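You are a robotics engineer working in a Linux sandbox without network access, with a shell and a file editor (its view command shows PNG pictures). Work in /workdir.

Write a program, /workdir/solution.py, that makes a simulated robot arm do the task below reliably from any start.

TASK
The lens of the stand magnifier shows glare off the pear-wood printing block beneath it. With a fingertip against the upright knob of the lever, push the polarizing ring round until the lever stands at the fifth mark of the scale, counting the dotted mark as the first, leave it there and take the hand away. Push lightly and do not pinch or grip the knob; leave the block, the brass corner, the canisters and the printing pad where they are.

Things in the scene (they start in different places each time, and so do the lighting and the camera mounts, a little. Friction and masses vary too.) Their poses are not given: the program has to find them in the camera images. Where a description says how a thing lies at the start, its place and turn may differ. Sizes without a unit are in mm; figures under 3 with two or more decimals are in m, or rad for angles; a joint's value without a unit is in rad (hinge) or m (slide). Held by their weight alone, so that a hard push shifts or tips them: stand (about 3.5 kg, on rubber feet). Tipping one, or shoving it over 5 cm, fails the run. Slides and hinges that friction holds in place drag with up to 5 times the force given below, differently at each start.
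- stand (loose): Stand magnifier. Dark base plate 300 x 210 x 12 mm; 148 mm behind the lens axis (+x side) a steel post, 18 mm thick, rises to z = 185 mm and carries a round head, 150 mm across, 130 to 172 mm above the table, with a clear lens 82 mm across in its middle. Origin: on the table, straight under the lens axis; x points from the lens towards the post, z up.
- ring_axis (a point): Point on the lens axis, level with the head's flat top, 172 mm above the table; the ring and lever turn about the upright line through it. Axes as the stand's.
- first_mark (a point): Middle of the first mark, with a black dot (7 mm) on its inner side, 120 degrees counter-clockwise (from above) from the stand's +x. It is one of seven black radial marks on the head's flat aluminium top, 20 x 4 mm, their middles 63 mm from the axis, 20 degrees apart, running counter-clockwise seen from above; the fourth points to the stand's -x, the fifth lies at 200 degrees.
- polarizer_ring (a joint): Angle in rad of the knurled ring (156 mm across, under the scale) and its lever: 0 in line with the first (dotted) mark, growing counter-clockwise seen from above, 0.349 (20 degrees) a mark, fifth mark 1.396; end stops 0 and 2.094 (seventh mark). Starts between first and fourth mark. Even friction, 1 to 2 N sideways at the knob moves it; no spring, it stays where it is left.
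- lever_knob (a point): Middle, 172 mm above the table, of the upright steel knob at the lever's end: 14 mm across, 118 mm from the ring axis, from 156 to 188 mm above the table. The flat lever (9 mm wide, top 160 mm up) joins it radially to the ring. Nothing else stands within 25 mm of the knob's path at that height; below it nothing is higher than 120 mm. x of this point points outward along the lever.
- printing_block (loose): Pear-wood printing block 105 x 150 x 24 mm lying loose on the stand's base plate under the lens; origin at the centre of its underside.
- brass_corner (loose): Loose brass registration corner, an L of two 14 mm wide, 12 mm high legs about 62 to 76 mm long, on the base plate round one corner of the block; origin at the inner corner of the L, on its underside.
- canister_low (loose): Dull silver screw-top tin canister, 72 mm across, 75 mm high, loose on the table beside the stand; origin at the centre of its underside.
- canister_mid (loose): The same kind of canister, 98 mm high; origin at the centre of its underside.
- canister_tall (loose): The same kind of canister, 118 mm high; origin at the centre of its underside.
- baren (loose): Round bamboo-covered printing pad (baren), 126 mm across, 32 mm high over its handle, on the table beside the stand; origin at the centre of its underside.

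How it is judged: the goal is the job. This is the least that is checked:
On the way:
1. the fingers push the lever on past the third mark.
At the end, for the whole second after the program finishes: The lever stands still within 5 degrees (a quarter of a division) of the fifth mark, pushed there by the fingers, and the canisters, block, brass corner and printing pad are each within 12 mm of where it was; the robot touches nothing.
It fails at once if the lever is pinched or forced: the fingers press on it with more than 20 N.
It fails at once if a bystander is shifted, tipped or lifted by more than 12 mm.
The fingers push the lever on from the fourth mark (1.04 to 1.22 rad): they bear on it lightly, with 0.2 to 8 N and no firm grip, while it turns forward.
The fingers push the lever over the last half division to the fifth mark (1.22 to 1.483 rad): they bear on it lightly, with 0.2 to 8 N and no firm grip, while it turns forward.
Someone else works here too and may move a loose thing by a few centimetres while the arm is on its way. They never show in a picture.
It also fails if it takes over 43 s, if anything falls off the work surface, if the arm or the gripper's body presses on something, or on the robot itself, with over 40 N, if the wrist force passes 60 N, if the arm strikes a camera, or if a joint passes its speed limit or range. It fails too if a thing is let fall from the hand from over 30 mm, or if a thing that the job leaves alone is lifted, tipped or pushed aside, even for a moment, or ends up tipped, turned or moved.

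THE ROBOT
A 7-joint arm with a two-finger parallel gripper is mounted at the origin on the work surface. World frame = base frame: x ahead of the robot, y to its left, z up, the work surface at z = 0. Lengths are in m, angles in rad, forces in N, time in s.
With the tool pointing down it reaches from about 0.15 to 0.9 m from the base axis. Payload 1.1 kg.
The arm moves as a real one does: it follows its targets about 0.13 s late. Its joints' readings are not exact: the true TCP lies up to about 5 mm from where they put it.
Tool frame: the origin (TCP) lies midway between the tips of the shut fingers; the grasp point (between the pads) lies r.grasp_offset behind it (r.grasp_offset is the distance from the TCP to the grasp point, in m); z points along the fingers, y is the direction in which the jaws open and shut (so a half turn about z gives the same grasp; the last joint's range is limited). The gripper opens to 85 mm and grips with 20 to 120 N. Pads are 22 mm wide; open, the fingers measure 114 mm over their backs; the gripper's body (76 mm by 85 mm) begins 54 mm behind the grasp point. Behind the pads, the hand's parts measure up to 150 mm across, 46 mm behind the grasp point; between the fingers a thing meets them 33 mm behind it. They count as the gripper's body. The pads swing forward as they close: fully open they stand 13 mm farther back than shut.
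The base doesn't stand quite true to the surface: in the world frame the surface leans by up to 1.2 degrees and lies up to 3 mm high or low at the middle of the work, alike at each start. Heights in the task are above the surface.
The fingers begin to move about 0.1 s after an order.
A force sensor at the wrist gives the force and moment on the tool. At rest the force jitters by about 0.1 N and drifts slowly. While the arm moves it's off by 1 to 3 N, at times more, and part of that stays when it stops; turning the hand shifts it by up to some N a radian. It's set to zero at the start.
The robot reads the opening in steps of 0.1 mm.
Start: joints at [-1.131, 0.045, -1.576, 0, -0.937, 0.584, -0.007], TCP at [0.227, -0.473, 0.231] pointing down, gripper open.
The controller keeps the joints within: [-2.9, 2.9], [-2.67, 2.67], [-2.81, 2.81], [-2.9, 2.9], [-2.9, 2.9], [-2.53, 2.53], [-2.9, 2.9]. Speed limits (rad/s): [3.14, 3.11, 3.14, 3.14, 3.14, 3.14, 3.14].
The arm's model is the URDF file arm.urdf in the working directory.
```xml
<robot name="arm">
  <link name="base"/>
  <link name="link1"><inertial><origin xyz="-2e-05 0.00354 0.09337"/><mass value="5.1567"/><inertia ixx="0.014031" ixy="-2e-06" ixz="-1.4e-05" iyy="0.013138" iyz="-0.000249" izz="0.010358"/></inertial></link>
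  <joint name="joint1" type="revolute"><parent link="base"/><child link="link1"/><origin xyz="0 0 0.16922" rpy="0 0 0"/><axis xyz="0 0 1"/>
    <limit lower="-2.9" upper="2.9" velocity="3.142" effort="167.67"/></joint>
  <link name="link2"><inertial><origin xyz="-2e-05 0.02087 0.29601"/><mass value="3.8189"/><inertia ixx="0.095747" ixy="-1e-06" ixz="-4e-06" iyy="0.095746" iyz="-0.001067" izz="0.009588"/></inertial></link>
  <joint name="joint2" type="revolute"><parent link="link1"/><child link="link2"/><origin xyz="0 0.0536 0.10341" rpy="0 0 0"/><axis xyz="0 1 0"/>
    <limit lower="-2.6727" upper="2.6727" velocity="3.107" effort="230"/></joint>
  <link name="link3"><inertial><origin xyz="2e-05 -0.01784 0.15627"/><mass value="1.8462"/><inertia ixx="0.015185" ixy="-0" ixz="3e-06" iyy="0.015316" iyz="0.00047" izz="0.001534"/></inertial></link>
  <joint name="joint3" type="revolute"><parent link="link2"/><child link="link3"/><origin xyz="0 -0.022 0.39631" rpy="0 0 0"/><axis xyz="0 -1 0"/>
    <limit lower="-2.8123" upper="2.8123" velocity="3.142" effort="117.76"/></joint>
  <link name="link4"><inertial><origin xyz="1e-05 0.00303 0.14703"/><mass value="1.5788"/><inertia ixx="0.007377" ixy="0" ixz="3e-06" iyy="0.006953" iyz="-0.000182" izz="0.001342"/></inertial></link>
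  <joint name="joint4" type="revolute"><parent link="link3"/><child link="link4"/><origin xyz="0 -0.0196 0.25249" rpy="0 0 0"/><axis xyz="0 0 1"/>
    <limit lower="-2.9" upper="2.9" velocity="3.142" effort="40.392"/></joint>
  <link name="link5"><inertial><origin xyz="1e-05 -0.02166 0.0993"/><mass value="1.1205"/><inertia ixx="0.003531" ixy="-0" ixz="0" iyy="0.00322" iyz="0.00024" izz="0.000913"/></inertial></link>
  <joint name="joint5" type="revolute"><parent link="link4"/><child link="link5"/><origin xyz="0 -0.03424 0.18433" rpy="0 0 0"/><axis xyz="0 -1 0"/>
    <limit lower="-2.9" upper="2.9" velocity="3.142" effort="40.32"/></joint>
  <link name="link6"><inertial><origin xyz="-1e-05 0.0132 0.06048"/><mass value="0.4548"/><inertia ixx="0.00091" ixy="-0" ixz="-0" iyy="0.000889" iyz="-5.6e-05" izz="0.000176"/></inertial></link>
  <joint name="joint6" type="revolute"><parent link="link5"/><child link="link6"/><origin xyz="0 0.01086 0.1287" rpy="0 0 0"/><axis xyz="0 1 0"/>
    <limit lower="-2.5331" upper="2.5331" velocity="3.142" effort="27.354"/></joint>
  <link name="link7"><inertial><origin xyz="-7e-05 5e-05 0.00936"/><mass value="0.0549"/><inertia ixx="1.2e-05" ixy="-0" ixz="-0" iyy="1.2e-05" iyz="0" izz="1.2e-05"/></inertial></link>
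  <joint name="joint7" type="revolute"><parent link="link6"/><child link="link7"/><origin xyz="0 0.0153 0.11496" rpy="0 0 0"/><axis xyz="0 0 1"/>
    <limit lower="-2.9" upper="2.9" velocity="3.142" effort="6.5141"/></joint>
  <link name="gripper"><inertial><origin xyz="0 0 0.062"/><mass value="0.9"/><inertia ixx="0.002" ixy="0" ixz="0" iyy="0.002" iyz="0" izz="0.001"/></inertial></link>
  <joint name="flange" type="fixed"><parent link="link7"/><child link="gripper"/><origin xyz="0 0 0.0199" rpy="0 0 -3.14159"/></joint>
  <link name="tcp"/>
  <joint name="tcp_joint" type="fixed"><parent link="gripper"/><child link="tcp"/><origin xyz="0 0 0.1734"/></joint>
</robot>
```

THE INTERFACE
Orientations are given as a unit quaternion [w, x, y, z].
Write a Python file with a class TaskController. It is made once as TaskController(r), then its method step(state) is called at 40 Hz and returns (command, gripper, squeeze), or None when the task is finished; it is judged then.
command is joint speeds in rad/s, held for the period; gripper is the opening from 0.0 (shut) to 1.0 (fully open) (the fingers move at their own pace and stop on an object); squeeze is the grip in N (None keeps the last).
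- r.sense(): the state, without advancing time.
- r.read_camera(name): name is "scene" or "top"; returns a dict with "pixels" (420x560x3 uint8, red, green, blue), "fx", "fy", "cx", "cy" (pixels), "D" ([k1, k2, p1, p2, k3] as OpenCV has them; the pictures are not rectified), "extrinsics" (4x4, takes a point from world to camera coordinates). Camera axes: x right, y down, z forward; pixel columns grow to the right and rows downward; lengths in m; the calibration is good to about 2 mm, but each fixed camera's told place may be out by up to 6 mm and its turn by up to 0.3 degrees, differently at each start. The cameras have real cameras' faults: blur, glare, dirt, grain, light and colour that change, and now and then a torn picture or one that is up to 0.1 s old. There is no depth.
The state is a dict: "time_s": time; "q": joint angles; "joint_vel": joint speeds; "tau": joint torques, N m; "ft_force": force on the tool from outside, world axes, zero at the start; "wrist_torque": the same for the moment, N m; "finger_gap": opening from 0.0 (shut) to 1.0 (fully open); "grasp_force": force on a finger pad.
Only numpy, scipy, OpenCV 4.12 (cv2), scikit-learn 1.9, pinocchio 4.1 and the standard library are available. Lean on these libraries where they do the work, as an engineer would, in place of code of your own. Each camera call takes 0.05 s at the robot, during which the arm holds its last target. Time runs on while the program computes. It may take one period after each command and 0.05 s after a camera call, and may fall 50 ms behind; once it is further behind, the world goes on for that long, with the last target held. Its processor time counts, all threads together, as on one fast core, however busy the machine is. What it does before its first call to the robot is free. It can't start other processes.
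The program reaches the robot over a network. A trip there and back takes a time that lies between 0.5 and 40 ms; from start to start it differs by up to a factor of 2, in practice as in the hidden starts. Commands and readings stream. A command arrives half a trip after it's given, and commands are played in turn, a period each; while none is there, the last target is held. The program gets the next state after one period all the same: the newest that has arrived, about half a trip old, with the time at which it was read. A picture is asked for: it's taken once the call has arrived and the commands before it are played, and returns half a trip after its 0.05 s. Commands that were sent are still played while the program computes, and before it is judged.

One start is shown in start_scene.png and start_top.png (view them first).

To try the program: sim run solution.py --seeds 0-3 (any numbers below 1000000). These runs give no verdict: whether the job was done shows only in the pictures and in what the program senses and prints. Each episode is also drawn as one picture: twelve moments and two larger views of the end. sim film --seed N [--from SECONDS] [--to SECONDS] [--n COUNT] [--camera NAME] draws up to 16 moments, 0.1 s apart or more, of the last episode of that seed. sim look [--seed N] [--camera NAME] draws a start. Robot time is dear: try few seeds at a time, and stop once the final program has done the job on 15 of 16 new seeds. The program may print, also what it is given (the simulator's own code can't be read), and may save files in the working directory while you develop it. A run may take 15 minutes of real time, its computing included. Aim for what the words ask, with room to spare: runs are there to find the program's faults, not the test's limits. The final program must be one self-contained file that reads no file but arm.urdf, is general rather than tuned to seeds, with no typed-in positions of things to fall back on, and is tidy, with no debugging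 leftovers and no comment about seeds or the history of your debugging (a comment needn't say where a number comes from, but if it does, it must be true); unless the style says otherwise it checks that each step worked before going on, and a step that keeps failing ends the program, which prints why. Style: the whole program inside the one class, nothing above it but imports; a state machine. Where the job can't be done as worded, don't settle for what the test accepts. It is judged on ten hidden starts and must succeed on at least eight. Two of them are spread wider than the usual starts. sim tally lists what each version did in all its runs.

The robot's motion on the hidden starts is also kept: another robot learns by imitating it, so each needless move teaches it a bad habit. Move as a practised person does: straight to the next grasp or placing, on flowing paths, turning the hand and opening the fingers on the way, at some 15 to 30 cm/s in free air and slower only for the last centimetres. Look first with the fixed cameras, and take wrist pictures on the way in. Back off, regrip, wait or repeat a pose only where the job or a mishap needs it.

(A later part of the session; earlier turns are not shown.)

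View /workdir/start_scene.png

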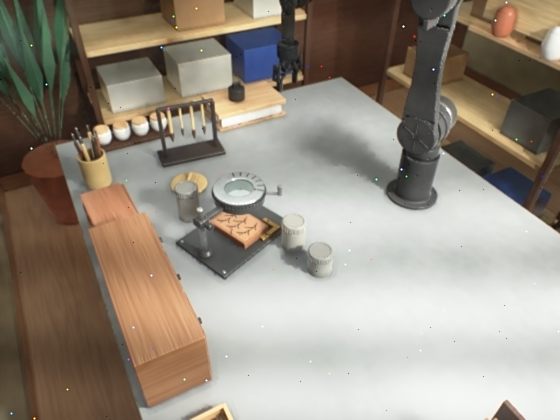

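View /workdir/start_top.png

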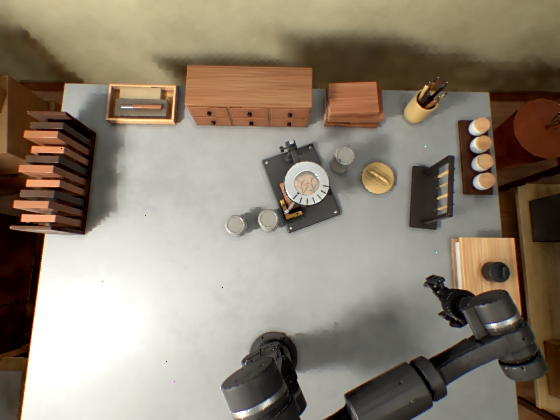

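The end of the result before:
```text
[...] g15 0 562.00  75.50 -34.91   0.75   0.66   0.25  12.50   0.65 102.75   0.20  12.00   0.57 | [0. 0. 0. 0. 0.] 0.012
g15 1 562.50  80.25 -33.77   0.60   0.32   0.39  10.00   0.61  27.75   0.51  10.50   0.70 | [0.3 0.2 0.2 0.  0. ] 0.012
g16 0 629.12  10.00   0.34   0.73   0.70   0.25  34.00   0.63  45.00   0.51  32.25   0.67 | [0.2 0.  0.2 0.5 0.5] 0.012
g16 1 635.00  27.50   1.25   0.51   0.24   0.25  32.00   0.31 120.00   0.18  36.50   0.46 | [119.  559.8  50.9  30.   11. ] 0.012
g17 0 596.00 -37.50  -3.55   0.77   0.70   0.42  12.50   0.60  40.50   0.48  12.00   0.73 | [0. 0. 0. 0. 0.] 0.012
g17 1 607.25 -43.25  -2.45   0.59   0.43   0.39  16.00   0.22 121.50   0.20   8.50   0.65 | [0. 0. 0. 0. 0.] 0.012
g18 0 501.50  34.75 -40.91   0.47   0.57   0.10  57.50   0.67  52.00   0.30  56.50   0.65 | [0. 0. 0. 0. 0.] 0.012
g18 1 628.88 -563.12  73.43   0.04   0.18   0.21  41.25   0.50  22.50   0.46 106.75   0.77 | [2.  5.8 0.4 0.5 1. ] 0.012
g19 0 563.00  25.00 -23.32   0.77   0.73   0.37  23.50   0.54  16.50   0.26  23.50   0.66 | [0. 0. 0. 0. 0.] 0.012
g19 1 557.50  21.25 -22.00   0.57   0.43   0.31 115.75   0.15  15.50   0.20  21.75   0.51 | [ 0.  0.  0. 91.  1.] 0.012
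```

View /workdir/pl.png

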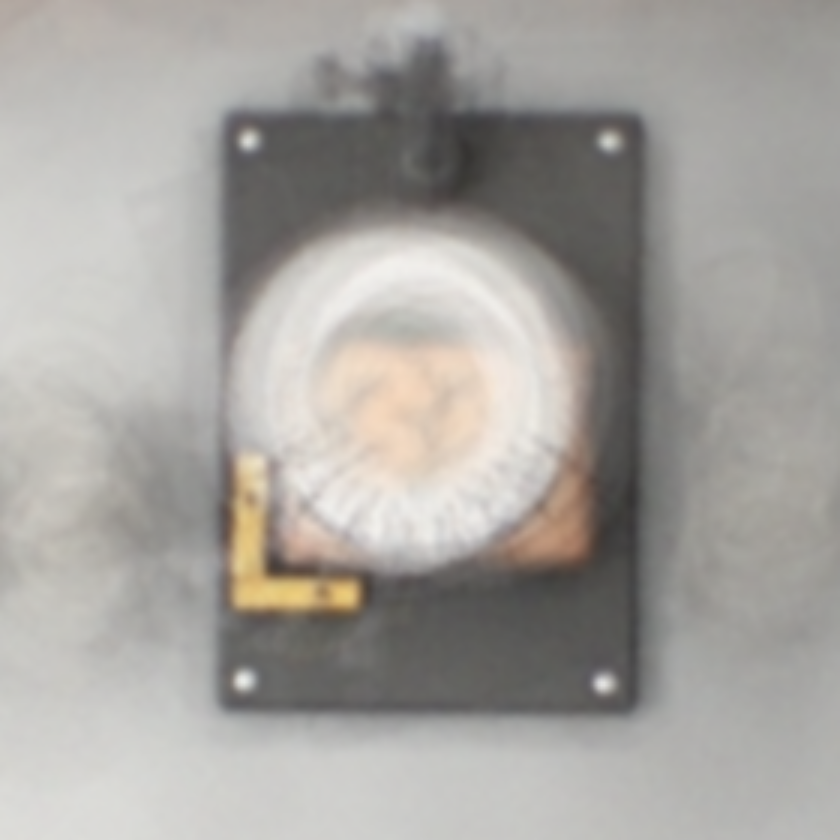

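```bash
cd /workdir; cat > solution.py <<'E'
import cv2
import numpy as np
import pinocchio as pin


class TaskController:
    """Pushes the magnifier's polarizer lever to the fifth mark with the back of a shut fingertip.

    look -> approach -> push -> finish -> withdraw, each state checking its own result.

    The hand leans away from the ring, so that the top camera keeps the lever in sight. The lever
    is read against the scale shortly before the mark and the last stretch is pushed relative to
    that reading, which cancels the errors of the camera mounts and of the arm.

    A stand pose is (x, y, yaw) in the world; lever angles count from the first mark.
    """

    PERIOD = 0.025
    TIME_LIMIT = 38.0
    MAX_LOOKS = 6
    MAX_TRIES = 4

    # The stand, in its own frame.
    HEAD_Z, HEAD_R, LENS_R, MARK_R = 0.172, 0.075, 0.041, 0.063
    KNOB_ARM, KNOB_R, LEVER_Z = 0.118, 0.007, 0.160
    PLATE_X, PLATE_HALF_WIDTH, PLATE_Z = (-0.125, 0.175), 0.105, 0.012
    FIRST_MARK, DIVISION = np.radians(120), np.radians(20)
    GOAL = 4 * DIVISION

    # The fingertip at the knob.
    LEAN = np.radians(35)
    TIP_R, TIP_Z = 0.112, 0.168
    FINGER_THICKNESS = 0.008
    HOVER = 0.055                    # height of the way in, above TIP_Z
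    LIFT = 0.09                      # height of the way out, above TIP_Z
    RUN_UP = np.radians(9)           # the fingertip comes down this far behind the knob
    READ_AHEAD = np.radians(9)       # the lever is read this far before the mark
    TOLERANCE = np.radians(3)

    TRAVEL_SPEED, TURN_SPEED, PUSH_SPEED, JOINT_SPEED = 0.28, 1.0, 0.06, 2.0
    BUMP_FORCE, JAM_FORCE = 7.0, 14.0

    # Picture scores.
    MIN_MARKS, MIN_LEVER = 0.28, 0.35
    TRUST = {"top": 0.6, "scene": 0.4}
    STAND_MOVED = 0.005

    def __init__(self, r):
        self.r = r
        cv2.setNumThreads(1)
        self.model = pin.buildModelFromUrdf("arm.urdf")
        self.data = self.model.createData()
        self.tcp = self.model.getFrameId("tcp")
        self.build_probes()

        self.state = self.look
        self.sensed = None
        self.q = self.rest = None    # joint target; posture that the spare joint leans towards
        self.stand = self.lever = None
        self.seen = {}               # stand pose as each camera sees it
        self.way = 1                 # +1 pushes counter-clockwise
        self.jaw_sign = None
        self.angle = 0.0             # lever angle that the present move pushes to
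        self.path, self.clock, self.duration = None, 0.0, 0.0
        self.force_zero = np.zeros(3)
        self.looks = self.tries = 0

    def step(self, state):
        self.sensed = state
        if self.q is None:
            self.q, self.rest = np.array(state["q"]), np.array(state["q"])
        if state["time_s"] > self.TIME_LIMIT:
            self.end("stopped: out of time")
        if self.state is not None:
            self.state()
        if self.state is None:
            return None
        return self.joint_speeds(), (0.0 if self.tries else 1.0), 20.0

    # ---------------------------------------------------------------- states

    def look(self):
        """Find stand and lever with the hand clear of them; end, or set off for the knob."""
        views = self.photograph("top", "scene")
        lever = self.read_lever(views) if self.locate_stand(views) else None
        if lever is None:
            self.looks += 1
            if self.looks >= self.MAX_LOOKS:
                self.end("stopped: cannot make out the stand and its lever")
            return
        self.looks = 0
        self.lever = lever
        if abs(lever - self.GOAL) < self.TOLERANCE:
            self.end(f"done: lever at {np.degrees(lever):.1f} degrees from the first mark")
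        elif self.tries >= self.MAX_TRIES:
            self.end(f"stopped: lever still at {np.degrees(lever):.1f} degrees after {self.tries} tries")
        else:
            self.tries += 1
            self.way = 1 if lever < self.GOAL else -1
            self.start_approach()

    def approach(self):
        """Above the run-up point, make sure that the hand is ready and the stand still there."""
        if not self.arrived():
            return
        if not self.stand_unmoved():
            self.state = self.look
        elif self.sensed["finger_gap"] > 0.1:
            self.end("stopped: the fingers did not shut")
        elif np.linalg.norm(self.hand(self.q)[0] - self.path(self.duration)[0]) > 0.003:
            self.end("stopped: the knob is out of reach")
        else:
            self.start_push()

    def push(self):
        """Come down behind the knob, push it most of the way and read how far is left."""
        if self.blocked():
            return self.start_withdrawal()
        if not self.arrived():
            return
        views = self.photograph("top", "scene")
        pushed = self.angle_at_finger(self.r.sense()["q"])
        lever = self.read_lever(views, pushed) if self.locate_stand(views, keep=True) else None
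        if lever is not None:
            self.start_finish(self.GOAL + pushed - lever)
            return
        self.looks += 1
        if self.looks >= 2:
            print("lever not seen at the fingertip: finishing by the first sighting")
            self.start_finish(self.GOAL)

    def finish(self):
        """Push the last stretch, until the lagging arm has caught up."""
        behind = self.way * (self.angle - self.angle_at_finger(self.sensed["q"]))
        settled = behind < np.radians(0.3) or self.clock > self.duration + 0.3
        if self.blocked() or (self.arrived() and settled):
            self.start_withdrawal()

    def withdraw(self):
        if self.arrived():
            self.state = self.look

    def end(self, message):
        print(message)
        self.state = None

    def blocked(self):
        force = self.sensed["ft_force"] - self.force_zero
        if force[2] < self.BUMP_FORCE and np.linalg.norm(force) < self.JAM_FORCE:
            return False
        print(f"backing off from a force of {np.linalg.norm(force):.1f} N")
        return True

    # ---------------------------------------------------------------- moves

    def start_approach(self):
        p0, R0 = self.hand(self.q)
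        self.angle = self.lever - self.way * self.RUN_UP
        if self.jaw_sign is None:
            self.jaw_sign = 1
            self.jaw_sign = 1 if self.last_joint_turn(R0) < np.pi / 2 else -1
        p1, R1 = self.pose_at(self.angle, self.HOVER)
        turn = pin.log3(R0.T @ R1)
        distance = np.linalg.norm(p1 - p0)
        ramp = np.clip(2 * distance, 0.25, 0.55)
        duration = ramp + max(distance / self.TRAVEL_SPEED, np.linalg.norm(turn) / self.TURN_SPEED, ramp)
        arch = np.array([0, 0, 0.05 * distance])

        def path(t):
            s = self.ease(t, duration, ramp)
            return p0 + s * (p1 - p0) + 4 * s * (1 - s) * arch, R0 @ pin.exp3(s * turn)

        self.start(self.approach, path, duration)

    def start_push(self):
        first = self.angle
        left = self.way * (self.GOAL - self.lever)
        self.angle = last = self.GOAL - self.way * min(self.READ_AHEAD, left)
        descent, delay, ramp = 0.7, 0.5, 0.3
        sweep = ramp + max(abs(last - first) * self.KNOB_ARM / self.PUSH_SPEED, ramp)

        def path(t):
            return self.pose_at(first + (last - first) * self.ease(t - delay, sweep, ramp),
                                self.HOVER * (1 - self.ease(t, descent, descent / 2)))

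        self.force_zero = np.array(self.sensed["ft_force"])
        self.start(self.push, path, delay + sweep)

    def start_finish(self, target):
        first = self.angle
        self.angle = last = first + self.way * max(self.way * (target - first), 0.0)
        ramp = 0.25
        duration = ramp + max(abs(last - first) * self.KNOB_ARM / (0.7 * self.PUSH_SPEED), ramp)
        self.start(self.finish, lambda t: self.pose_at(first + (last - first) * self.ease(t, duration, ramp)), duration)

    def start_withdrawal(self):
        p0, R0 = self.hand(self.q)
        back = -0.018 * self.way * self.jaw_sign * R0[:, 1]
        up = np.array([0, 0, self.TIP_Z + self.LIFT - p0[2]])
        self.start(self.withdraw,
                   lambda t: (p0 + self.ease(t, 0.5, 0.2) * back + self.ease(t - 0.1, 0.8, 0.35) * up, R0), 0.9)

    def start(self, state, path, duration):
        self.state, self.path, self.duration, self.clock, self.looks = state, path, duration, 0.0, 0

    def arrived(self):
        return self.clock >= self.duration

    @staticmethod
    def ease(t, duration, ramp):
        """Progress from 0 to 1 at an even speed, with a cosine ramp at either end."""
        def run(u):
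            u = max(u, 0.0)
            return u - ramp / 2 if u > ramp else (u - ramp / np.pi * np.sin(np.pi * u / ramp)) / 2

        t = min(t, duration)
        return (run(t) - run(t - duration + ramp)) / (duration - ramp)

    # ---------------------------------------------------------------- kinematics

    def pose_at(self, angle, height=0.0):
        """Tool pose with the back of a finger against the knob when the lever is at this angle."""
        bearing = self.stand[2] + self.FIRST_MARK + angle
        out, up = np.array([np.cos(bearing), np.sin(bearing), 0]), np.array([0, 0, 1.0])
        along = np.array([-out[1], out[0], 0])
        p = np.array([*self.stand[:2], self.TIP_Z + height]) + self.TIP_R * out
        p -= self.way * (self.KNOB_R + self.FINGER_THICKNESS) * along
        y, z = self.jaw_sign * along, -np.cos(self.LEAN) * up - np.sin(self.LEAN) * out
        return p, np.column_stack([np.cross(y, z), y, z])

    def angle_at_finger(self, q):
        """The inverse of pose_at: the lever angle that goes with these joint angles."""
        x, y = self.hand(q)[0][:2] - self.stand[:2]
        bearing = np.arctan2(y, x) + self.way * np.arctan2(self.KNOB_R + self.FINGER_THICKNESS, self.TIP_R)
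        return (bearing - self.stand[2] - self.FIRST_MARK + np.pi) % (2 * np.pi) - np.pi

    def last_joint_turn(self, R):
        y = self.pose_at(self.GOAL)[1][:, 1]
        a = self.q[0]
        return np.arccos(np.clip(np.dot([np.cos(a) * R[0, 1] + np.sin(a) * R[1, 1], -np.sin(a) * R[0, 1] + np.cos(a) * R[1, 1], 0], y), -1, 1))

    def hand(self, q):
        pin.framesForwardKinematics(self.model, self.data, np.asarray(q))
        frame = self.data.oMf[self.tcp]
        return frame.translation.copy(), frame.rotation.copy()

    def joint_speeds(self):
        """Advance the path by one period and follow it by damped least squares."""
        if self.path is None:
            return np.zeros(7)
        self.clock += self.PERIOD
        goal_p, goal_R = self.path(self.clock)
        q = self.q.copy()
        if self.state == self.approach:
            drift = 1.5 * self.PERIOD * min(self.clock, 1.0, max(self.duration - self.clock, 0.0))
            q[3:6] += drift * (self.rest - q)[3:6]
        for _ in range(3):
            p, R = self.hand(q)
            J = pin.computeFrameJacobian(self.model, self.data, q, self.tcp, pin.LOCAL_WORLD_ALIGNED)
            error = np.concatenate([goal_p - p, pin.log3(goal_R @ R.T)])
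            q += J.T @ np.linalg.solve(J @ J.T + 1e-5 * np.eye(6), error)
        q = np.clip(q, self.model.lowerPositionLimit + 0.1, self.model.upperPositionLimit - 0.1)
        speeds = (q - self.q) / self.PERIOD
        speeds /= max(1.0, np.abs(speeds).max() / self.JOINT_SPEED)
        self.q = self.q + speeds * self.PERIOD
        return speeds

    # ---------------------------------------------------------------- finding the stand

    def photograph(self, *cameras):
        """Per camera: its projection matrix, its place and the logarithm of its picture."""
        log = np.log(np.arange(256, dtype=np.float32) + 10)
        views = {}
        for name in cameras:
            shot = self.r.read_camera(name)
            K = np.array([[shot["fx"], 0, shot["cx"]], [0, shot["fy"], shot["cy"]], [0, 0, 1]])
            E, pixels = np.asarray(shot["extrinsics"]), shot["pixels"]
            if np.any(shot["D"]):
                pixels = cv2.undistort(pixels, K, np.asarray(shot["D"], float))
            views[name] = {"P": K @ E[:3], "eye": -E[:3, :3].T @ E[:3, 3],
                           "grey": cv2.LUT(cv2.cvtColor(pixels, cv2.COLOR_RGB2GRAY), log),
                           "blue": cv2.LUT(cv2.extractChannel(pixels, 2), log)}
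        return views

    def locate_stand(self, views, keep=False):
        """Fit the stand in each view; unless keep is set, search afresh and update self.stand."""
        if keep:
            fits = {name: self.refine(view, self.seen.get(name, self.stand)) for name, view in views.items()}
        else:
            found = {name: self.search(view) for name, view in views.items()}
            best = max(views, key=lambda name: self.stand_score(views[name], found[name]))
            fits = {name: found[best] if name == best else self.refine(view, found[best], 0.024)
                    for name, view in views.items()}
        fits = {name: pose for name, pose in fits.items() if self.mark_score(views[name], pose)[0] > self.MIN_MARKS}
        for name in views:
            views[name]["stand"] = fits.get(name)
        if fits and not keep:
            self.seen = fits
            self.stand = np.average(list(fits.values()), axis=0, weights=[self.TRUST[name] for name in fits])
        return bool(fits)

    def stand_unmoved(self):
        for name, before in self.seen.items():
            view = self.photograph(name)[name]
            pose = self.refine(view, before, 0.008)
            if self.mark_score(view, pose)[0] > self.MIN_MARKS and self.edge_score(view, pose, self.rim_probes)[0] > 0.2:
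                return np.linalg.norm((pose - before) * [1, 1, self.KNOB_ARM]) < self.STAND_MOVED
        return False

    def search(self, view):
        """The best stand pose anywhere within the arm's reach."""
        poses = [self.turn_to_fit(view, [*centre, 0]) for centre in self.head_candidates(view)]
        pose = self.refine(view, max(poses, key=lambda p: self.stand_score(view, p)), 0.006)
        return self.refine(view, self.turn_to_fit(view, pose))

    def head_candidates(self, view, count=6):
        """Centres of bright rings of the head's size, in the picture rectified at its height."""
        cell, corner, size = 0.004, np.array([0.1, -0.6]), (210, 300)
        H = view["P"] @ np.array([[cell, 0, corner[0]], [0, cell, corner[1]], [0, 0, self.HEAD_Z], [0, 0, 1]])
        flat = cv2.warpPerspective(view["grey"], H, size, flags=cv2.INTER_LINEAR | cv2.WARP_INVERSE_MAP,
                                   borderMode=cv2.BORDER_REPLICATE)
        gx, gy = cv2.Sobel(flat, -1, 1, 0), cv2.Sobel(flat, -1, 0, 1)
        norm = np.hypot(gx, gy) + 0.6
        y, x = np.mgrid[-22:23, -22:23] * cell
        r = np.hypot(x, y) + 1e-9
        ring = (np.exp(-((r - self.LENS_R) / cell) ** 2) - np.exp(-((r - self.HEAD_R) / cell) ** 2)) / r
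        votes = cv2.filter2D(gx / norm, -1, ring * x) + cv2.filter2D(gy / norm, -1, ring * y)
        for _ in range(count):
            peak = cv2.minMaxLoc(votes)[3]
            cv2.circle(votes, peak, 5, float(votes.min()), -1)
            yield corner + cell * np.array(peak)

    def turn_to_fit(self, view, pose):
        """The marks repeat every division; the base plate tells which is which."""
        poses = self.grid([pose[0], pose[1], 0], [0], [0], np.radians(np.arange(-180, 180, 2)))
        return poses[np.argmax(self.mark_score(view, poses) + self.edge_score(view, poses, self.plate_probes))]

    def refine(self, view, pose, reach=0.004):
        shifts = np.arange(-reach, reach + 1e-6, 0.002)
        poses = self.grid(pose, shifts, shifts, [0])
        pose = poses[np.argmax(self.head_score(view, poses))]
        for step in (0.001, 0.001, 0.0005, 0.0005, 0.00025, 0.00025):
            shifts = step * np.arange(-1, 2)
            poses = self.grid(pose, shifts, shifts, shifts / self.MARK_R)
            pose = poses[np.argmax(self.head_score(view, poses))]
        return pose

    def stand_score(self, view, pose):
        return (self.head_score(view, pose) + self.edge_score(view, pose, self.plate_probes))[0]

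    def head_score(self, view, poses):
        return (self.mark_score(view, poses) + self.edge_score(view, poses, self.rim_probes)
                + 0.5 * self.edge_score(view, poses, self.lens_probes))

    def mark_score(self, view, poses):
        v = self.sample(view, poses, self.mark_probes)
        return self.stripe(v[:, 0] - v[:, 1], v[:, 2] - v[:, 1], 0.15)

    def edge_score(self, view, poses, probes):
        v = self.sample(view, poses, probes)
        return self.saturate(v[:, 0] - v[:, 1], 0.4)

    # ---------------------------------------------------------------- reading the lever

    def read_lever(self, views, expected=None):
        """The lever's angle on the scale, or None if it does not stand out."""
        if expected is None:
            angles = np.radians(np.arange(-6, 126, 0.25))
        else:
            angles = expected + np.radians(np.arange(-10, 10, 0.25))
        scores, weights = [], []
        for name, view in views.items():
            if view["stand"] is not None:
                scores.append(self.lever_from_above(view, angles) if name == "top" else self.knob_from_aside(view, angles))
                weights.append(self.TRUST[name])
        score = np.average(scores, axis=0, weights=weights)
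        best = np.argmax(score)
        if score[best] < self.MIN_LEVER:
            return None
        near = np.abs(angles - angles[best]) < np.radians(3)
        return np.average(angles[near], weights=np.maximum(score[near] - 0.7 * score[best], 0))

    def lever_from_above(self, view, angles):
        """A bright bar ending in a bright disc; in blue light, brass and wood below it are dark."""
        poses = self.grid(view["stand"], [0], [0], self.FIRST_MARK + angles)
        bar = self.sample(view, poses, self.bar_probes, "blue")
        disc = self.sample(view, poses, self.disc_probes, "blue")
        return (self.stripe(bar[:, 1] - bar[:, 0], bar[:, 2] - bar[:, 3], 0.25)
                + self.saturate(disc[:, 0] - disc[:, 1], 0.25)) / 2

    def knob_from_aside(self, view, angles):
        """Two upright edges a knob's width apart, whether lighter or darker than what is behind."""
        x, y, yaw = view["stand"]
        poses = self.polar(self.KNOB_ARM, yaw + self.FIRST_MARK + angles, 0) + [x, y, 0]
        poses[:, 2] = np.arctan2(view["eye"][1] - poses[:, 1], view["eye"][0] - poses[:, 0])
        v = self.sample(view, poses, self.outline_probes)
        return self.saturate(np.sqrt(np.abs((v[:, 1] - v[:, 0]) * (v[:, 2] - v[:, 3]))), 0.2)

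    # ---------------------------------------------------------------- probes

    def build_probes(self):
        """Points at which pictures are sampled, indexed [side of the feature, feature, sample, xyz]."""
        marks = self.FIRST_MARK + self.DIVISION * np.arange(7)[:, None]
        along = self.MARK_R + np.linspace(-0.008, 0.006, 4)
        self.mark_probes = np.stack([self.polar(along, marks, self.HEAD_Z, side) for side in (-0.006, 0, 0.006)])

        circle = np.radians(np.arange(10, 360, 20)[:, None] + [-3, 3])
        self.rim_probes = np.stack([self.polar(self.HEAD_R + d, circle, self.HEAD_Z) for d in (-0.003, 0.003)])
        self.lens_probes = np.stack([self.polar(self.LENS_R + d, circle, self.HEAD_Z) for d in (0.003, -0.003)])

        (near, far), half, z = self.PLATE_X, self.PLATE_HALF_WIDTH, self.PLATE_Z
        self.plate_probes = np.array([
            [[[x, y, z]] for x in np.linspace(near + 0.02, far - 0.02, 6) for y in (-half - d, half + d)]
            + [[[x, y, z]] for x in (near - d, far + d) for y in np.linspace(0.02 - half, half - 0.02, 4)]
            for d in (0.009, -0.009)])

        along = np.linspace(0.084, 0.108, 8).reshape(4, 2)
        self.bar_probes = np.stack([self.polar(along, 0, self.LEVER_Z, side) for side in (-0.009, -0.002, 0.002, 0.009)])
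        circle = np.radians(np.arange(0, 360, 45)[:, None] + [-10, 10])
        self.disc_probes = np.stack([self.polar(r, circle, 0.183) for r in (0.003, 0.0115)]) + [self.KNOB_ARM, 0, 0]
        heights = np.linspace(0.160, 0.186, 9).reshape(3, 3)
        self.outline_probes = np.stack([self.polar(0, 0, heights, side) for side in (-0.0105, -0.004, 0.004, 0.0105)])

    @staticmethod
    def sample(view, poses, probes, channel="grey"):
        """Mean brightness at the probes for each pose, indexed [pose, side, feature]."""
        poses = np.atleast_2d(poses)
        T = np.tile(np.eye(4), (len(poses), 1, 1))
        T[:, 0, 0] = T[:, 1, 1] = np.cos(poses[:, 2])
        T[:, 1, 0] = np.sin(poses[:, 2])
        T[:, 0, 1] = -T[:, 1, 0]
        T[:, :2, 3] = poses[:, :2]
        M = (view["P"] @ T).astype(np.float32)
        h = M[:, :, :3] @ probes.reshape(-1, 3).T.astype(np.float32) + M[:, :, 3:]
        values = cv2.remap(view[channel], h[:, 0] / h[:, 2], h[:, 1] / h[:, 2], cv2.INTER_LINEAR,
                           borderMode=cv2.BORDER_REPLICATE)
        return values.reshape(len(poses), *probes.shape[:-1]).mean(-1)

    @staticmethod
    def saturate(contrast, scale):
        """Mean contrast of the features, squashed into -1..1 so that none can outvote the rest."""
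        return (contrast / (np.abs(contrast) + scale)).mean(-1)

    def stripe(self, left, right, scale):
        """Like saturate, for a stripe: it must stand out on both sides."""
        return self.saturate((left + right) / 2 - np.abs(left - right) / 4, scale)

    @staticmethod
    def polar(r, angle, z, side=0.0):
        r, angle, z, side = np.broadcast_arrays(r, angle, z, side)
        c, s = np.cos(angle), np.sin(angle)
        return np.stack([r * c - side * s, r * s + side * c, z], -1)

    @staticmethod
    def grid(centre, *offsets):
        return np.asarray(centre) + np.stack(np.meshgrid(*offsets), -1).reshape(-1, 3)
E
cat > kin.py <<'E'
import numpy as np, itertools
from solution import TaskController as T
q0=np.array([-1.131,0.045,-1.576,0,-0.937,0.584,-0.007])
import pinocchio as pin
for x,y,yaw in itertools.product((.42,.5,.7),(-.2,0,.25),(-75,0,55)):
  for lev in (0,60):
    c=T(None); c.q=q0.copy(); c.rest=q0.copy(); c.stand=np.array([x,y,np.radians(yaw)]); c.lever=np.radians(lev); c.sensed={'ft_force':np.zeros(3)}
    Q=[];V=[];E=[];d=9
    for f in (c.start_approach,c.start_push,lambda:c.start_finish(c.GOAL),c.start_withdrawal):
        f()
        while not c.arrived():
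            V.append(c.joint_speeds());Q.append(c.q);E.append(np.linalg.norm(c.hand(c.q)[0]-c.path(c.clock)[0]))
            o=[c.data.oMi[i].translation for i in range(1,8)]
            ua=[o[1]+(o[2]-o[1])*s for s in np.linspace(0,1,9)]+[np.array([0,0,.15])]
            d=min(d,min(np.linalg.norm(a-b) for a in ua for b in o[4:]))
    Q=np.array(Q);print(x,y,yaw,lev,c.jaw_sign,'T%.1f'%(len(Q)*.025),'v%.2f'%np.abs(V).max(),'e%.4f'%max(E),'d%.2f'%d,np.abs(Q).max(0).round(1),Q[-1].round(1))
E
python3 kin.py
```

```text
0.42 -0.2 -75 0 1 T7.3 v1.86 e0.0000 d0.33 [1.1 0.6 2.3 0.6 1.1 0.9 2.5] [ 0.4 -0.6 -2.1 -0.6 -1.1  0.3  1.4]
0.42 -0.2 -75 60 1 T5.2 v1.53 e0.0000 d0.32 [1.1 0.6 2.4 0.6 1.  0.6 1.9] [ 0.4 -0.6 -2.2 -0.6 -1.   0.5  1.4]
0.42 -0.2 0 0 1 T7.2 v2.00 e0.0067 d0.23 [1.3 1.  2.5 0.6 1.1 0.6 1.8] [-1.3 -0.6 -2.1  0.6 -1.   0.6 -1.7]
0.42 -0.2 0 60 1 T4.8 v1.04 e0.0000 d0.24 [1.3 1.  2.5 0.6 1.  0.7 1.8] [-1.3 -0.6 -2.2  0.6 -0.9  0.7 -1.6]
0.42 -0.2 55 0 1 T6.9 v1.29 e0.0000 d0.23 [1.3 1.  2.5 0.6 1.  1.1 2.4] [-1.1  0.1 -1.6  0.4 -0.8  1.1 -2.3]
0.42 -0.2 55 60 1 T5.6 v1.10 e0.0000 d0.41 [1.3 0.3 1.9 0.5 1.  0.9 2.4] [-1.1  0.2 -1.5  0.4 -1.   0.9 -2.3]
0.42 0 -75 0 1 T7.9 v1.56 e0.0000 d0.38 [1.1 0.5 2.1 0.6 1.1 1.  2.8] [ 0.9 -0.3 -1.9 -0.6 -1.1  0.5  1.9]
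0.42 0 -75 60 1 T5.9 v1.38 e0.0000 d0.38 [1.1 0.5 2.2 0.6 1.  0.8 2.2] [ 0.9 -0.3 -2.  -0.6 -1.   0.7  1.9]
0.42 0 0 0 1 T7.9 v2.00 e0.0237 d0.18 [1.1 1.2 2.5 0.6 1.3 0.7 2.1] [-1.  -1.1 -2.3  0.6 -1.3  0.4 -1.2]
0.42 0 0 60 1 T5.5 v2.00 e0.0133 d0.19 [1.1 1.3 2.6 0.6 1.1 0.7 1.2] [-0.9 -1.2 -2.4  0.6 -1.   0.7 -1.1]
0.42 0 55 0 1 T7.6 v2.00 e0.0159 d0.19 [1.1 1.3 2.6 0.6 1.1 1.1 2.2] [-0.8 -0.3 -2.   0.5 -0.7  1.1 -2.1]
0.42 0 55 60 1 T5.7 v0.98 e0.0000 d0.28 [1.2 0.6 2.3 0.6 1.  0.8 2.2] [-0.9 -0.2 -1.9  0.5 -1.   0.8 -2.1]
0.42 0.25 -75 0 1 T8.7 v1.37 e0.0000 d0.43 [1.2 0.8 1.8 0.5 1.2 1.2 2.8] [ 1.2  0.3 -1.4 -0.5 -1.2  0.6  2.1]
0.42 0.25 -75 60 1 T6.7 v1.30 e0.0000 d0.37 [1.2 0.6 2.  0.5 1.  1.  2.4] [ 1.1  0.2 -1.5 -0.5 -1.   0.8  2.1]
0.42 0.25 0 0 1 T8.8 v1.36 e0.0000 d0.29 [1.3 0.8 2.4 0.6 1.1 0.9 2.3] [ 1.1 -0.8 -2.2 -0.4 -1.1  0.2  0.8]
0.42 0.25 0 60 1 T6.4 v2.00 e0.0016 d0.28 [1.3 1.  2.5 0.6 1.1 0.7 1.6] [ 1.1 -0.9 -2.3 -0.4 -0.9  0.4  0.8]
0.42 0.25 55 0 1 T8.5 v2.00 e0.0022 d0.25 [1.3 1.  2.5 0.6 1.1 0.7 1.7] [-0.3 -0.6 -2.2  0.6 -0.9  0.7 -1.6]
0.42 0.25 55 60 1 T6.0 v1.13 e0.0000 d0.25 [1.1 1.  2.5 0.6 1.1 0.7 1.7] [-0.3 -0.6 -2.2  0.6 -0.8  0.7 -1.6]
0.5 -0.2 -75 0 1 T7.5 v1.68 e0.0000 d0.37 [1.1 0.7 2.2 0.7 1.  1.  2.5] [ 0.3 -0.3 -2.  -0.6 -1.   0.3  1.4]
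0.5 -0.2 -75 60 1 T5.4 v1.33 e0.0000 d0.37 [1.1 0.4 2.2 0.7 0.9 0.6 1.9] [ 0.3 -0.4 -2.  -0.6 -0.9  0.4  1.4]
0.5 -0.2 0 0 1 T7.4 v2.00 e0.0004 d0.29 [1.1 0.7 2.4 0.7 0.9 0.6 1.7] [-1.1 -0.4 -2.1  0.6 -0.9  0.5 -1.5]
0.5 -0.2 0 60 1 T4.9 v1.23 e0.0000 d0.29 [1.1 0.7 2.4 0.6 0.9 0.6 1.6] [-1.1 -0.5 -2.1  0.6 -0.8  0.6 -1.5]
0.5 -0.2 55 0 1 T7.0 v1.50 e0.0000 d0.29 [1.1 0.8 2.4 0.6 0.9 1.1 2.3] [-0.9  0.2 -1.4  0.5 -0.8  1.1 -2.2]
0.5 -0.2 55 60 1 T5.7 v1.02 e0.0000 d0.42 [1.2 0.4 1.8 0.6 1.  0.9 2.3] [-1.   0.3 -1.4  0.5 -1.   0.9 -2.2]
0.5 0 -75 0 1 T8.0 v1.47 e0.0000 d0.41 [1.1 0.7 2.  0.6 1.1 1.1 2.7] [ 0.7 -0.1 -1.8 -0.6 -1.1  0.5  1.8]
0.5 0 -75 60 1 T6.0 v1.23 e0.0000 d0.41 [1.1 0.4 2.  0.6 1.  0.8 2.2] [ 0.7 -0.1 -1.9 -0.6 -0.9  0.6  1.8]
0.5 0 0 0 1 T8.0 v2.00 e0.0027 d0.26 [1.1 0.8 2.4 0.6 1.1 0.7 2. ] [-0.6 -0.8 -2.2  0.5 -1.1  0.3 -0.9]
0.5 0 0 60 1 T5.6 v2.00 e0.0005 d0.26 [1.1 0.9 2.5 0.5 1.  0.6 1. ] [-0.5 -0.9 -2.3  0.5 -0.8  0.5 -0.9]
0.5 0 55 0 1 T7.7 v2.00 e0.0007 d0.26 [1.1 0.9 2.5 0.6 1.  1.  2.1] [-0.7 -0.1 -1.8  0.5 -0.7  1.  -2. ]
0.5 0 55 60 1 T5.7 v0.88 e0.0000 d0.35 [1.1 0.4 2.2 0.6 1.  0.8 2.1] [-0.7 -0.1 -1.8  0.5 -0.9  0.8 -2. ]
0.5 0.25 -75 0 1 T8.8 v1.31 e0.0000 d0.43 [1.1 1.  1.8 0.6 1.3 1.4 2.8] [ 1.   0.4 -1.2 -0.6 -1.3  0.5  2. ]
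0.5 0.25 -75 60 1 T6.8 v1.18 e0.0000 d0.40 [1.1 0.6 2.  0.6 1.  1.  2.3] [ 1.   0.3 -1.4 -0.6 -0.9  0.8  2. ]
0.5 0.25 0 0 1 T8.8 v1.19 e0.0000 d0.33 [1.1 0.6 2.3 0.7 1.  0.9 2.2] [ 0.8 -0.6 -2.2 -0.3 -1.   0.1  0.5]
0.5 0.25 0 60 1 T6.4 v1.51 e0.0000 d0.32 [1.1 0.9 2.4 0.6 1.  0.6 1.5] [ 0.8 -0.7 -2.2 -0.3 -0.8  0.3  0.5]
0.5 0.25 55 0 1 T8.5 v1.94 e0.0000 d0.30 [1.1 0.8 2.4 0.7 1.  0.7 1.7] [-0.2 -0.3 -2.   0.6 -0.8  0.7 -1.6]
0.5 0.25 55 60 1 T6.1 v0.97 e0.0000 d0.31 [1.1 0.8 2.4 0.6 1.  0.7 1.7] [-0.2 -0.3 -2.   0.6 -0.8  0.7 -1.6]
0.7 -0.2 -75 0 1 T8.1 v2.00 e0.0050 d0.42 [1.1 2.5 1.8 0.8 1.  2.4 2.3] [ 0.1  2.3  1.7 -0.6  0.3  2.4  0.6]
0.7 -0.2 -75 60 1 T5.9 v0.97 e0.0000 d0.44 [1.1 0.5 1.7 0.7 0.9 0.7 1.8] [ 0.2  0.1 -1.6 -0.6 -0.8  0.4  1.3]
0.7 -0.2 0 0 1 T7.8 v1.62 e0.0000 d0.40 [1.1 0.3 2.  0.7 0.9 0.6 1.6] [-0.7 -0.  -1.8  0.6 -0.8  0.4 -1.2]
0.7 -0.2 0 60 1 T5.4 v1.37 e0.0000 d0.39 [1.1 0.3 2.  0.6 0.9 0.6 1.3] [-0.7 -0.1 -1.8  0.6 -0.7  0.4 -1.2]
0.7 -0.2 55 0 1 T7.5 v1.53 e0.0000 d0.39 [1.1 0.7 2.  0.7 0.9 1.  2. ] [-0.7  0.6 -1.   0.6 -0.8  1.  -2. ]
0.7 -0.2 55 60 1 T5.7 v0.88 e0.0000 d0.44 [1.1 0.7 1.6 0.6 0.9 1.  2. ] [-0.7  0.6 -0.9  0.6 -0.9  1.  -2. ]
0.7 0 -75 0 1 T8.5 v2.00 e0.0165 d0.43 [1.1 2.4 1.7 0.8 1.  2.4 2.5] [ 0.4  2.2  1.6 -0.8  0.2  2.4  0.8]
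0.7 0 -75 60 1 T6.4 v0.98 e0.0000 d0.43 [1.1 0.6 1.8 0.6 1.  0.8 2. ] [ 0.5  0.3 -1.4 -0.6 -0.8  0.6  1.6]
0.7 0 0 0 1 T8.3 v1.68 e0.0000 d0.38 [1.1 0.5 2.1 0.7 1.  0.7 1.8] [-0.3 -0.2 -1.9  0.4 -0.8  0.2 -0.8]
0.7 0 0 60 1 T5.9 v1.65 e0.0000 d0.38 [1.1 0.4 2.1 0.5 1.  0.6 0.9] [-0.2 -0.3 -2.   0.4 -0.6  0.3 -0.7]
0.7 0 55 0 1 T8.0 v1.65 e0.0000 d0.38 [1.1 0.4 2.1 0.7 1.  0.9 1.9] [-0.5  0.3 -1.3  0.6 -0.8  0.9 -1.8]
0.7 0 55 60 1 T5.7 v0.83 e0.0000 d0.43 [1.1 0.5 1.8 0.7 1.  0.8 1.9] [-0.5  0.4 -1.3  0.6 -0.9  0.8 -1.8]
0.7 0.25 -75 0 1 T9.2 v2.00 e0.2901 d0.44 [1.1 1.4 1.7 0.6 1.  2.2 2.7] [ 0.7  0.5 -1.3 -0.6  0.3  1.7  1.8]
0.7 0.25 -75 60 1 T7.1 v1.17 e0.0000 d0.43 [1.1 1.  1.8 0.6 1.  1.2 2.1] [ 0.8  0.6 -0.9 -0.6 -0.9  0.8  1.7]
0.7 0.25 0 0 1 T9.1 v1.21 e0.0000 d0.41 [1.1 0.8 2.  0.6 1.  1.  2. ] [ 0.4 -0.1 -1.8 -0.  -0.8  0.1  0.1]
0.7 0.25 0 60 1 T6.7 v1.21 e0.0000 d0.40 [1.1 0.5 2.  0.6 1.  0.6 1.2] [ 0.4 -0.2 -1.9 -0.  -0.6  0.2  0.1]
0.7 0.25 55 0 1 T8.8 v1.58 e0.0000 d0.40 [1.1 0.5 2.  0.7 1.  0.6 1.6] [-0.1  0.2 -1.5  0.6 -0.7  0.6 -1.5]
0.7 0.25 55 60 1 T6.4 v0.72 e0.0000 d0.40 [1.1 0.4 2.  0.7 1.  0.6 1.6] [-0.1  0.2 -1.5  0.6 -0.8  0.6 -1.5]
```

```bash
cd /workdir; python3 - <<'E'
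s=open('solution.py').read()
s=s.replace("""        y, z = self.jaw_sign * along, -np.cos(self.LEAN) * up - np.sin(self.LEAN) * out
""","""        lean = self.LEAN * np.sin(np.pi / 2 * np.clip((angle + self.DIVISION) / (self.GOAL + self.DIVISION), 0, 1))
        y, z = self.jaw_sign * along, -np.cos(lean) * up - np.sin(lean) * out
""").replace("LEAN = np.radians(35)","LEAN = np.radians(32)")
open('solution.py','w').write(s)
E
python3 kin.py | awk '$1==0.5||$1==0.7&&$3==-75'
cat > mkdev.py <<'E'
import sys
s=open('solution.py').read().replace('class TaskController:','class Base:')
s+='''

import pickle, os
class Rec:
    def __init__(s,r,o): s.r=r; s.o=o; s.shots=[]
    def sense(s): return s.r.sense()
    def read_camera(s,n):
        d=s.r.read_camera(n); st=s.r.sense(); s.shots.append(dict(d,name=n,state=s.o.state.__name__ if s.o.state else 'end',q=st['q'],t=st['time_s'])); return d
class TaskController(Base):
    def __init__(s,r):
        Base.__init__(s,Rec(r,s)); s.log=[]; s.last=None
    def read_lever(s,views,expected=None):
        a=Base.read_lever(s,views,expected)
        print('  t%.2f'%s.sensed['time_s'],s.state.__name__,'lever',None if a is None else round(np.degrees(a),1),'exp',None if expected is None else round(np.degrees(expected),1),{n:None if v['stand'] is None else (v['stand']*[1e3,1e3,57.3]).round(1).tolist() for n,v in views.items()})
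        return a
    def step(s,st):
        o=Base.step(s,st)
        n=s.state.__name__ if s.state else 'end'
        s.log.append(dict(st,state=n,qc=s.q.copy(),stand=s.stand,fz=s.force_zero,way=s.way))
        if o is None:
            for i in range(2):
                for c in ('top','scene'): s.r.read_camera(c)
            k=len([f for f in os.listdir('data') if f[0]=='r'])
            pickle.dump((s.log,s.r.shots),open('data/r%03d.pkl'%k,'wb')); print('saved',k)
        return o
'''
open('dev.py','w').write(s)
E
python3 mkdev.py; sim run dev.py --seeds 2-3
```

```text
0.5 -0.2 -75 0 1 T7.5 v1.39 e0.0000 d0.38 [1.1 0.4 2.2 0.6 1.  0.7 2.3] [ 0.3 -0.3 -2.  -0.5 -1.   0.3  1.3]
0.5 -0.2 -75 60 1 T5.4 v1.22 e0.0000 d0.37 [1.1 0.4 2.2 0.6 1.  0.6 1.8] [ 0.2 -0.4 -2.  -0.5 -0.9  0.4  1.3]
0.5 -0.2 0 0 1 T7.4 v1.47 e0.0000 d0.33 [1.1 0.6 2.3 0.6 1.  0.6 1.6] [-1.  -0.4 -2.1  0.6 -0.9  0.5 -1.4]
0.5 -0.2 0 60 1 T4.9 v1.31 e0.0000 d0.32 [1.1 0.6 2.3 0.6 1.  0.6 1.5] [-1.  -0.4 -2.1  0.6 -0.9  0.6 -1.4]
0.5 -0.2 55 0 1 T7.0 v1.03 e0.0000 d0.39 [1.1 0.4 2.1 0.5 1.  0.9 2.3] [-0.9  0.3 -1.4  0.4 -0.9  0.9 -2.2]
0.5 -0.2 55 60 1 T5.6 v0.97 e0.0000 d0.42 [1.1 0.4 1.8 0.5 1.  0.9 2.3] [-0.9  0.3 -1.4  0.4 -1.   0.9 -2.2]
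0.5 0 -75 0 1 T8.0 v1.25 e0.0000 d0.41 [1.1 0.4 2.  0.6 1.  0.7 2.6] [ 0.7 -0.1 -1.8 -0.6 -1.   0.5  1.7]
0.5 0 -75 60 1 T6.0 v1.16 e0.0000 d0.41 [1.1 0.4 2.  0.6 1.  0.7 2.1] [ 0.7 -0.2 -1.8 -0.6 -0.9  0.6  1.7]
0.5 0 0 0 1 T8.0 v1.84 e0.0000 d0.28 [1.1 0.8 2.4 0.5 1.  0.6 1.5] [-0.5 -0.8 -2.2  0.4 -1.   0.3 -0.8]
0.5 0 0 60 1 T5.6 v1.75 e0.0000 d0.28 [1.1 0.8 2.4 0.5 1.  0.6 1. ] [-0.4 -0.8 -2.3  0.4 -0.8  0.5 -0.8]
0.5 0 55 0 1 T7.7 v1.21 e0.0000 d0.33 [1.1 0.6 2.3 0.5 1.  0.8 2.1] [-0.7 -0.1 -1.8  0.5 -0.9  0.8 -2. ]
0.5 0 55 60 1 T5.6 v0.84 e0.0000 d0.36 [1.1 0.4 2.1 0.5 1.  0.8 2.1] [-0.7 -0.1 -1.8  0.5 -0.9  0.8 -2. ]
0.5 0.25 -75 0 1 T8.8 v1.16 e0.0000 d0.43 [1.1 0.6 1.8 0.5 1.  0.9 2.8] [ 1.   0.3 -1.4 -0.5 -1.   0.7  2. ]
0.5 0.25 -75 60 1 T6.8 v1.13 e0.0000 d0.40 [1.1 0.6 1.9 0.5 1.  0.9 2.3] [ 1.   0.3 -1.4 -0.5 -0.9  0.8  2. ]
0.5 0.25 0 0 1 T8.8 v0.98 e0.0000 d0.34 [1.1 0.6 2.3 0.5 1.  0.7 1.9] [ 0.8 -0.6 -2.1 -0.2 -1.   0.1  0.5]
0.5 0.25 0 60 1 T6.4 v1.34 e0.0000 d0.33 [1.1 0.8 2.3 0.5 1.  0.6 1.3] [ 0.7 -0.6 -2.2 -0.2 -0.8  0.3  0.4]
0.5 0.25 55 0 1 T8.5 v1.36 e0.0000 d0.34 [1.1 0.5 2.3 0.6 1.1 0.6 1.6] [-0.2 -0.3 -2.   0.6 -0.8  0.6 -1.5]
0.5 0.25 55 60 1 T6.1 v1.11 e0.0000 d0.33 [1.1 0.7 2.3 0.6 1.  0.6 1.6] [-0.2 -0.3 -2.   0.6 -0.8  0.6 -1.5]
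0.7 -0.2 -75 0 1 T8.1 v1.15 e0.0000 d0.44 [1.1 0.9 1.7 0.6 0.9 1.  2.4] [ 0.2  0.2 -1.5 -0.5 -0.9  0.3  1.2]
0.7 -0.2 -75 60 1 T5.9 v0.91 e0.0000 d0.44 [1.1 0.5 1.7 0.6 0.9 0.7 1.7] [ 0.2  0.1 -1.6 -0.5 -0.8  0.4  1.2]
0.7 0 -75 0 1 T8.5 v1.09 e0.0000 d0.44 [1.1 0.9 1.6 0.6 1.  1.  2.6] [ 0.5  0.3 -1.4 -0.6 -0.9  0.5  1.5]
0.7 0 -75 60 1 T6.4 v0.92 e0.0000 d0.43 [1.1 0.6 1.8 0.6 1.  0.8 1.9] [ 0.5  0.3 -1.4 -0.6 -0.8  0.6  1.5]
0.7 0.25 -75 0 1 T9.2 v1.12 e0.0000 d0.44 [1.1 1.2 1.7 0.6 1.  1.4 2.8] [ 0.8  0.6 -0.9 -0.6 -0.9  0.8  1.7]
0.7 0.25 -75 60 1 T7.1 v1.08 e0.0000 d0.43 [1.1 1.  1.8 0.6 1.  1.1 2.1] [ 0.8  0.6 -0.9 -0.6 -0.9  0.8  1.7]
seed 2: ran (8.95 s)
  peaks (forces smoothed over 0.04 s; joint_speed as a share of its limit): {'wrist_N': 2.94, 'joint_speed': 0.36}
  printed:
      t0.00 look lever 35.6 exp None {'top': [559.0, 56.0, -12.2], 'scene': [554.2, 67.5, -11.8]}
      t5.46 push lever 67.8 exp 70.4 {'top': [559.0, 55.8, -12.2], 'scene': [554.2, 67.5, -11.5]}
      t7.33 look lever 82.0 exp None {'top': [558.8, 56.0, -12.2], 'scene': [554.5, 67.8, -11.5]}
    done: lever at 82.0 degrees from the first mark
    saved 0
seed 3: ran (9.63 s)
  peaks (forces smoothed over 0.04 s; joint_speed as a share of its limit): {'wrist_N': 5.01, 'joint_speed': 0.44}
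  printed:
      t0.00 look lever 10.0 exp None {'top': [599.2, 12.5, 10.7], 'scene': [599.5, 16.5, 11.4]}
      t6.28 push lever 72.3 exp 70.4 {'top': [599.2, 12.5, 10.7], 'scene': [599.5, 16.5, 11.4]}
      t8.02 look lever 79.4 exp None {'top': [599.2, 12.5, 10.7], 'scene': [599.7, 16.3, 11.1]}
    done: lever at 79.4 degrees from the first mark
    saved 1
seed 2 drawn, picture: /workdir/pics/film_22_2.png
seed 3 drawn, picture: /workdir/pics/film_22_3.png
2 run
```

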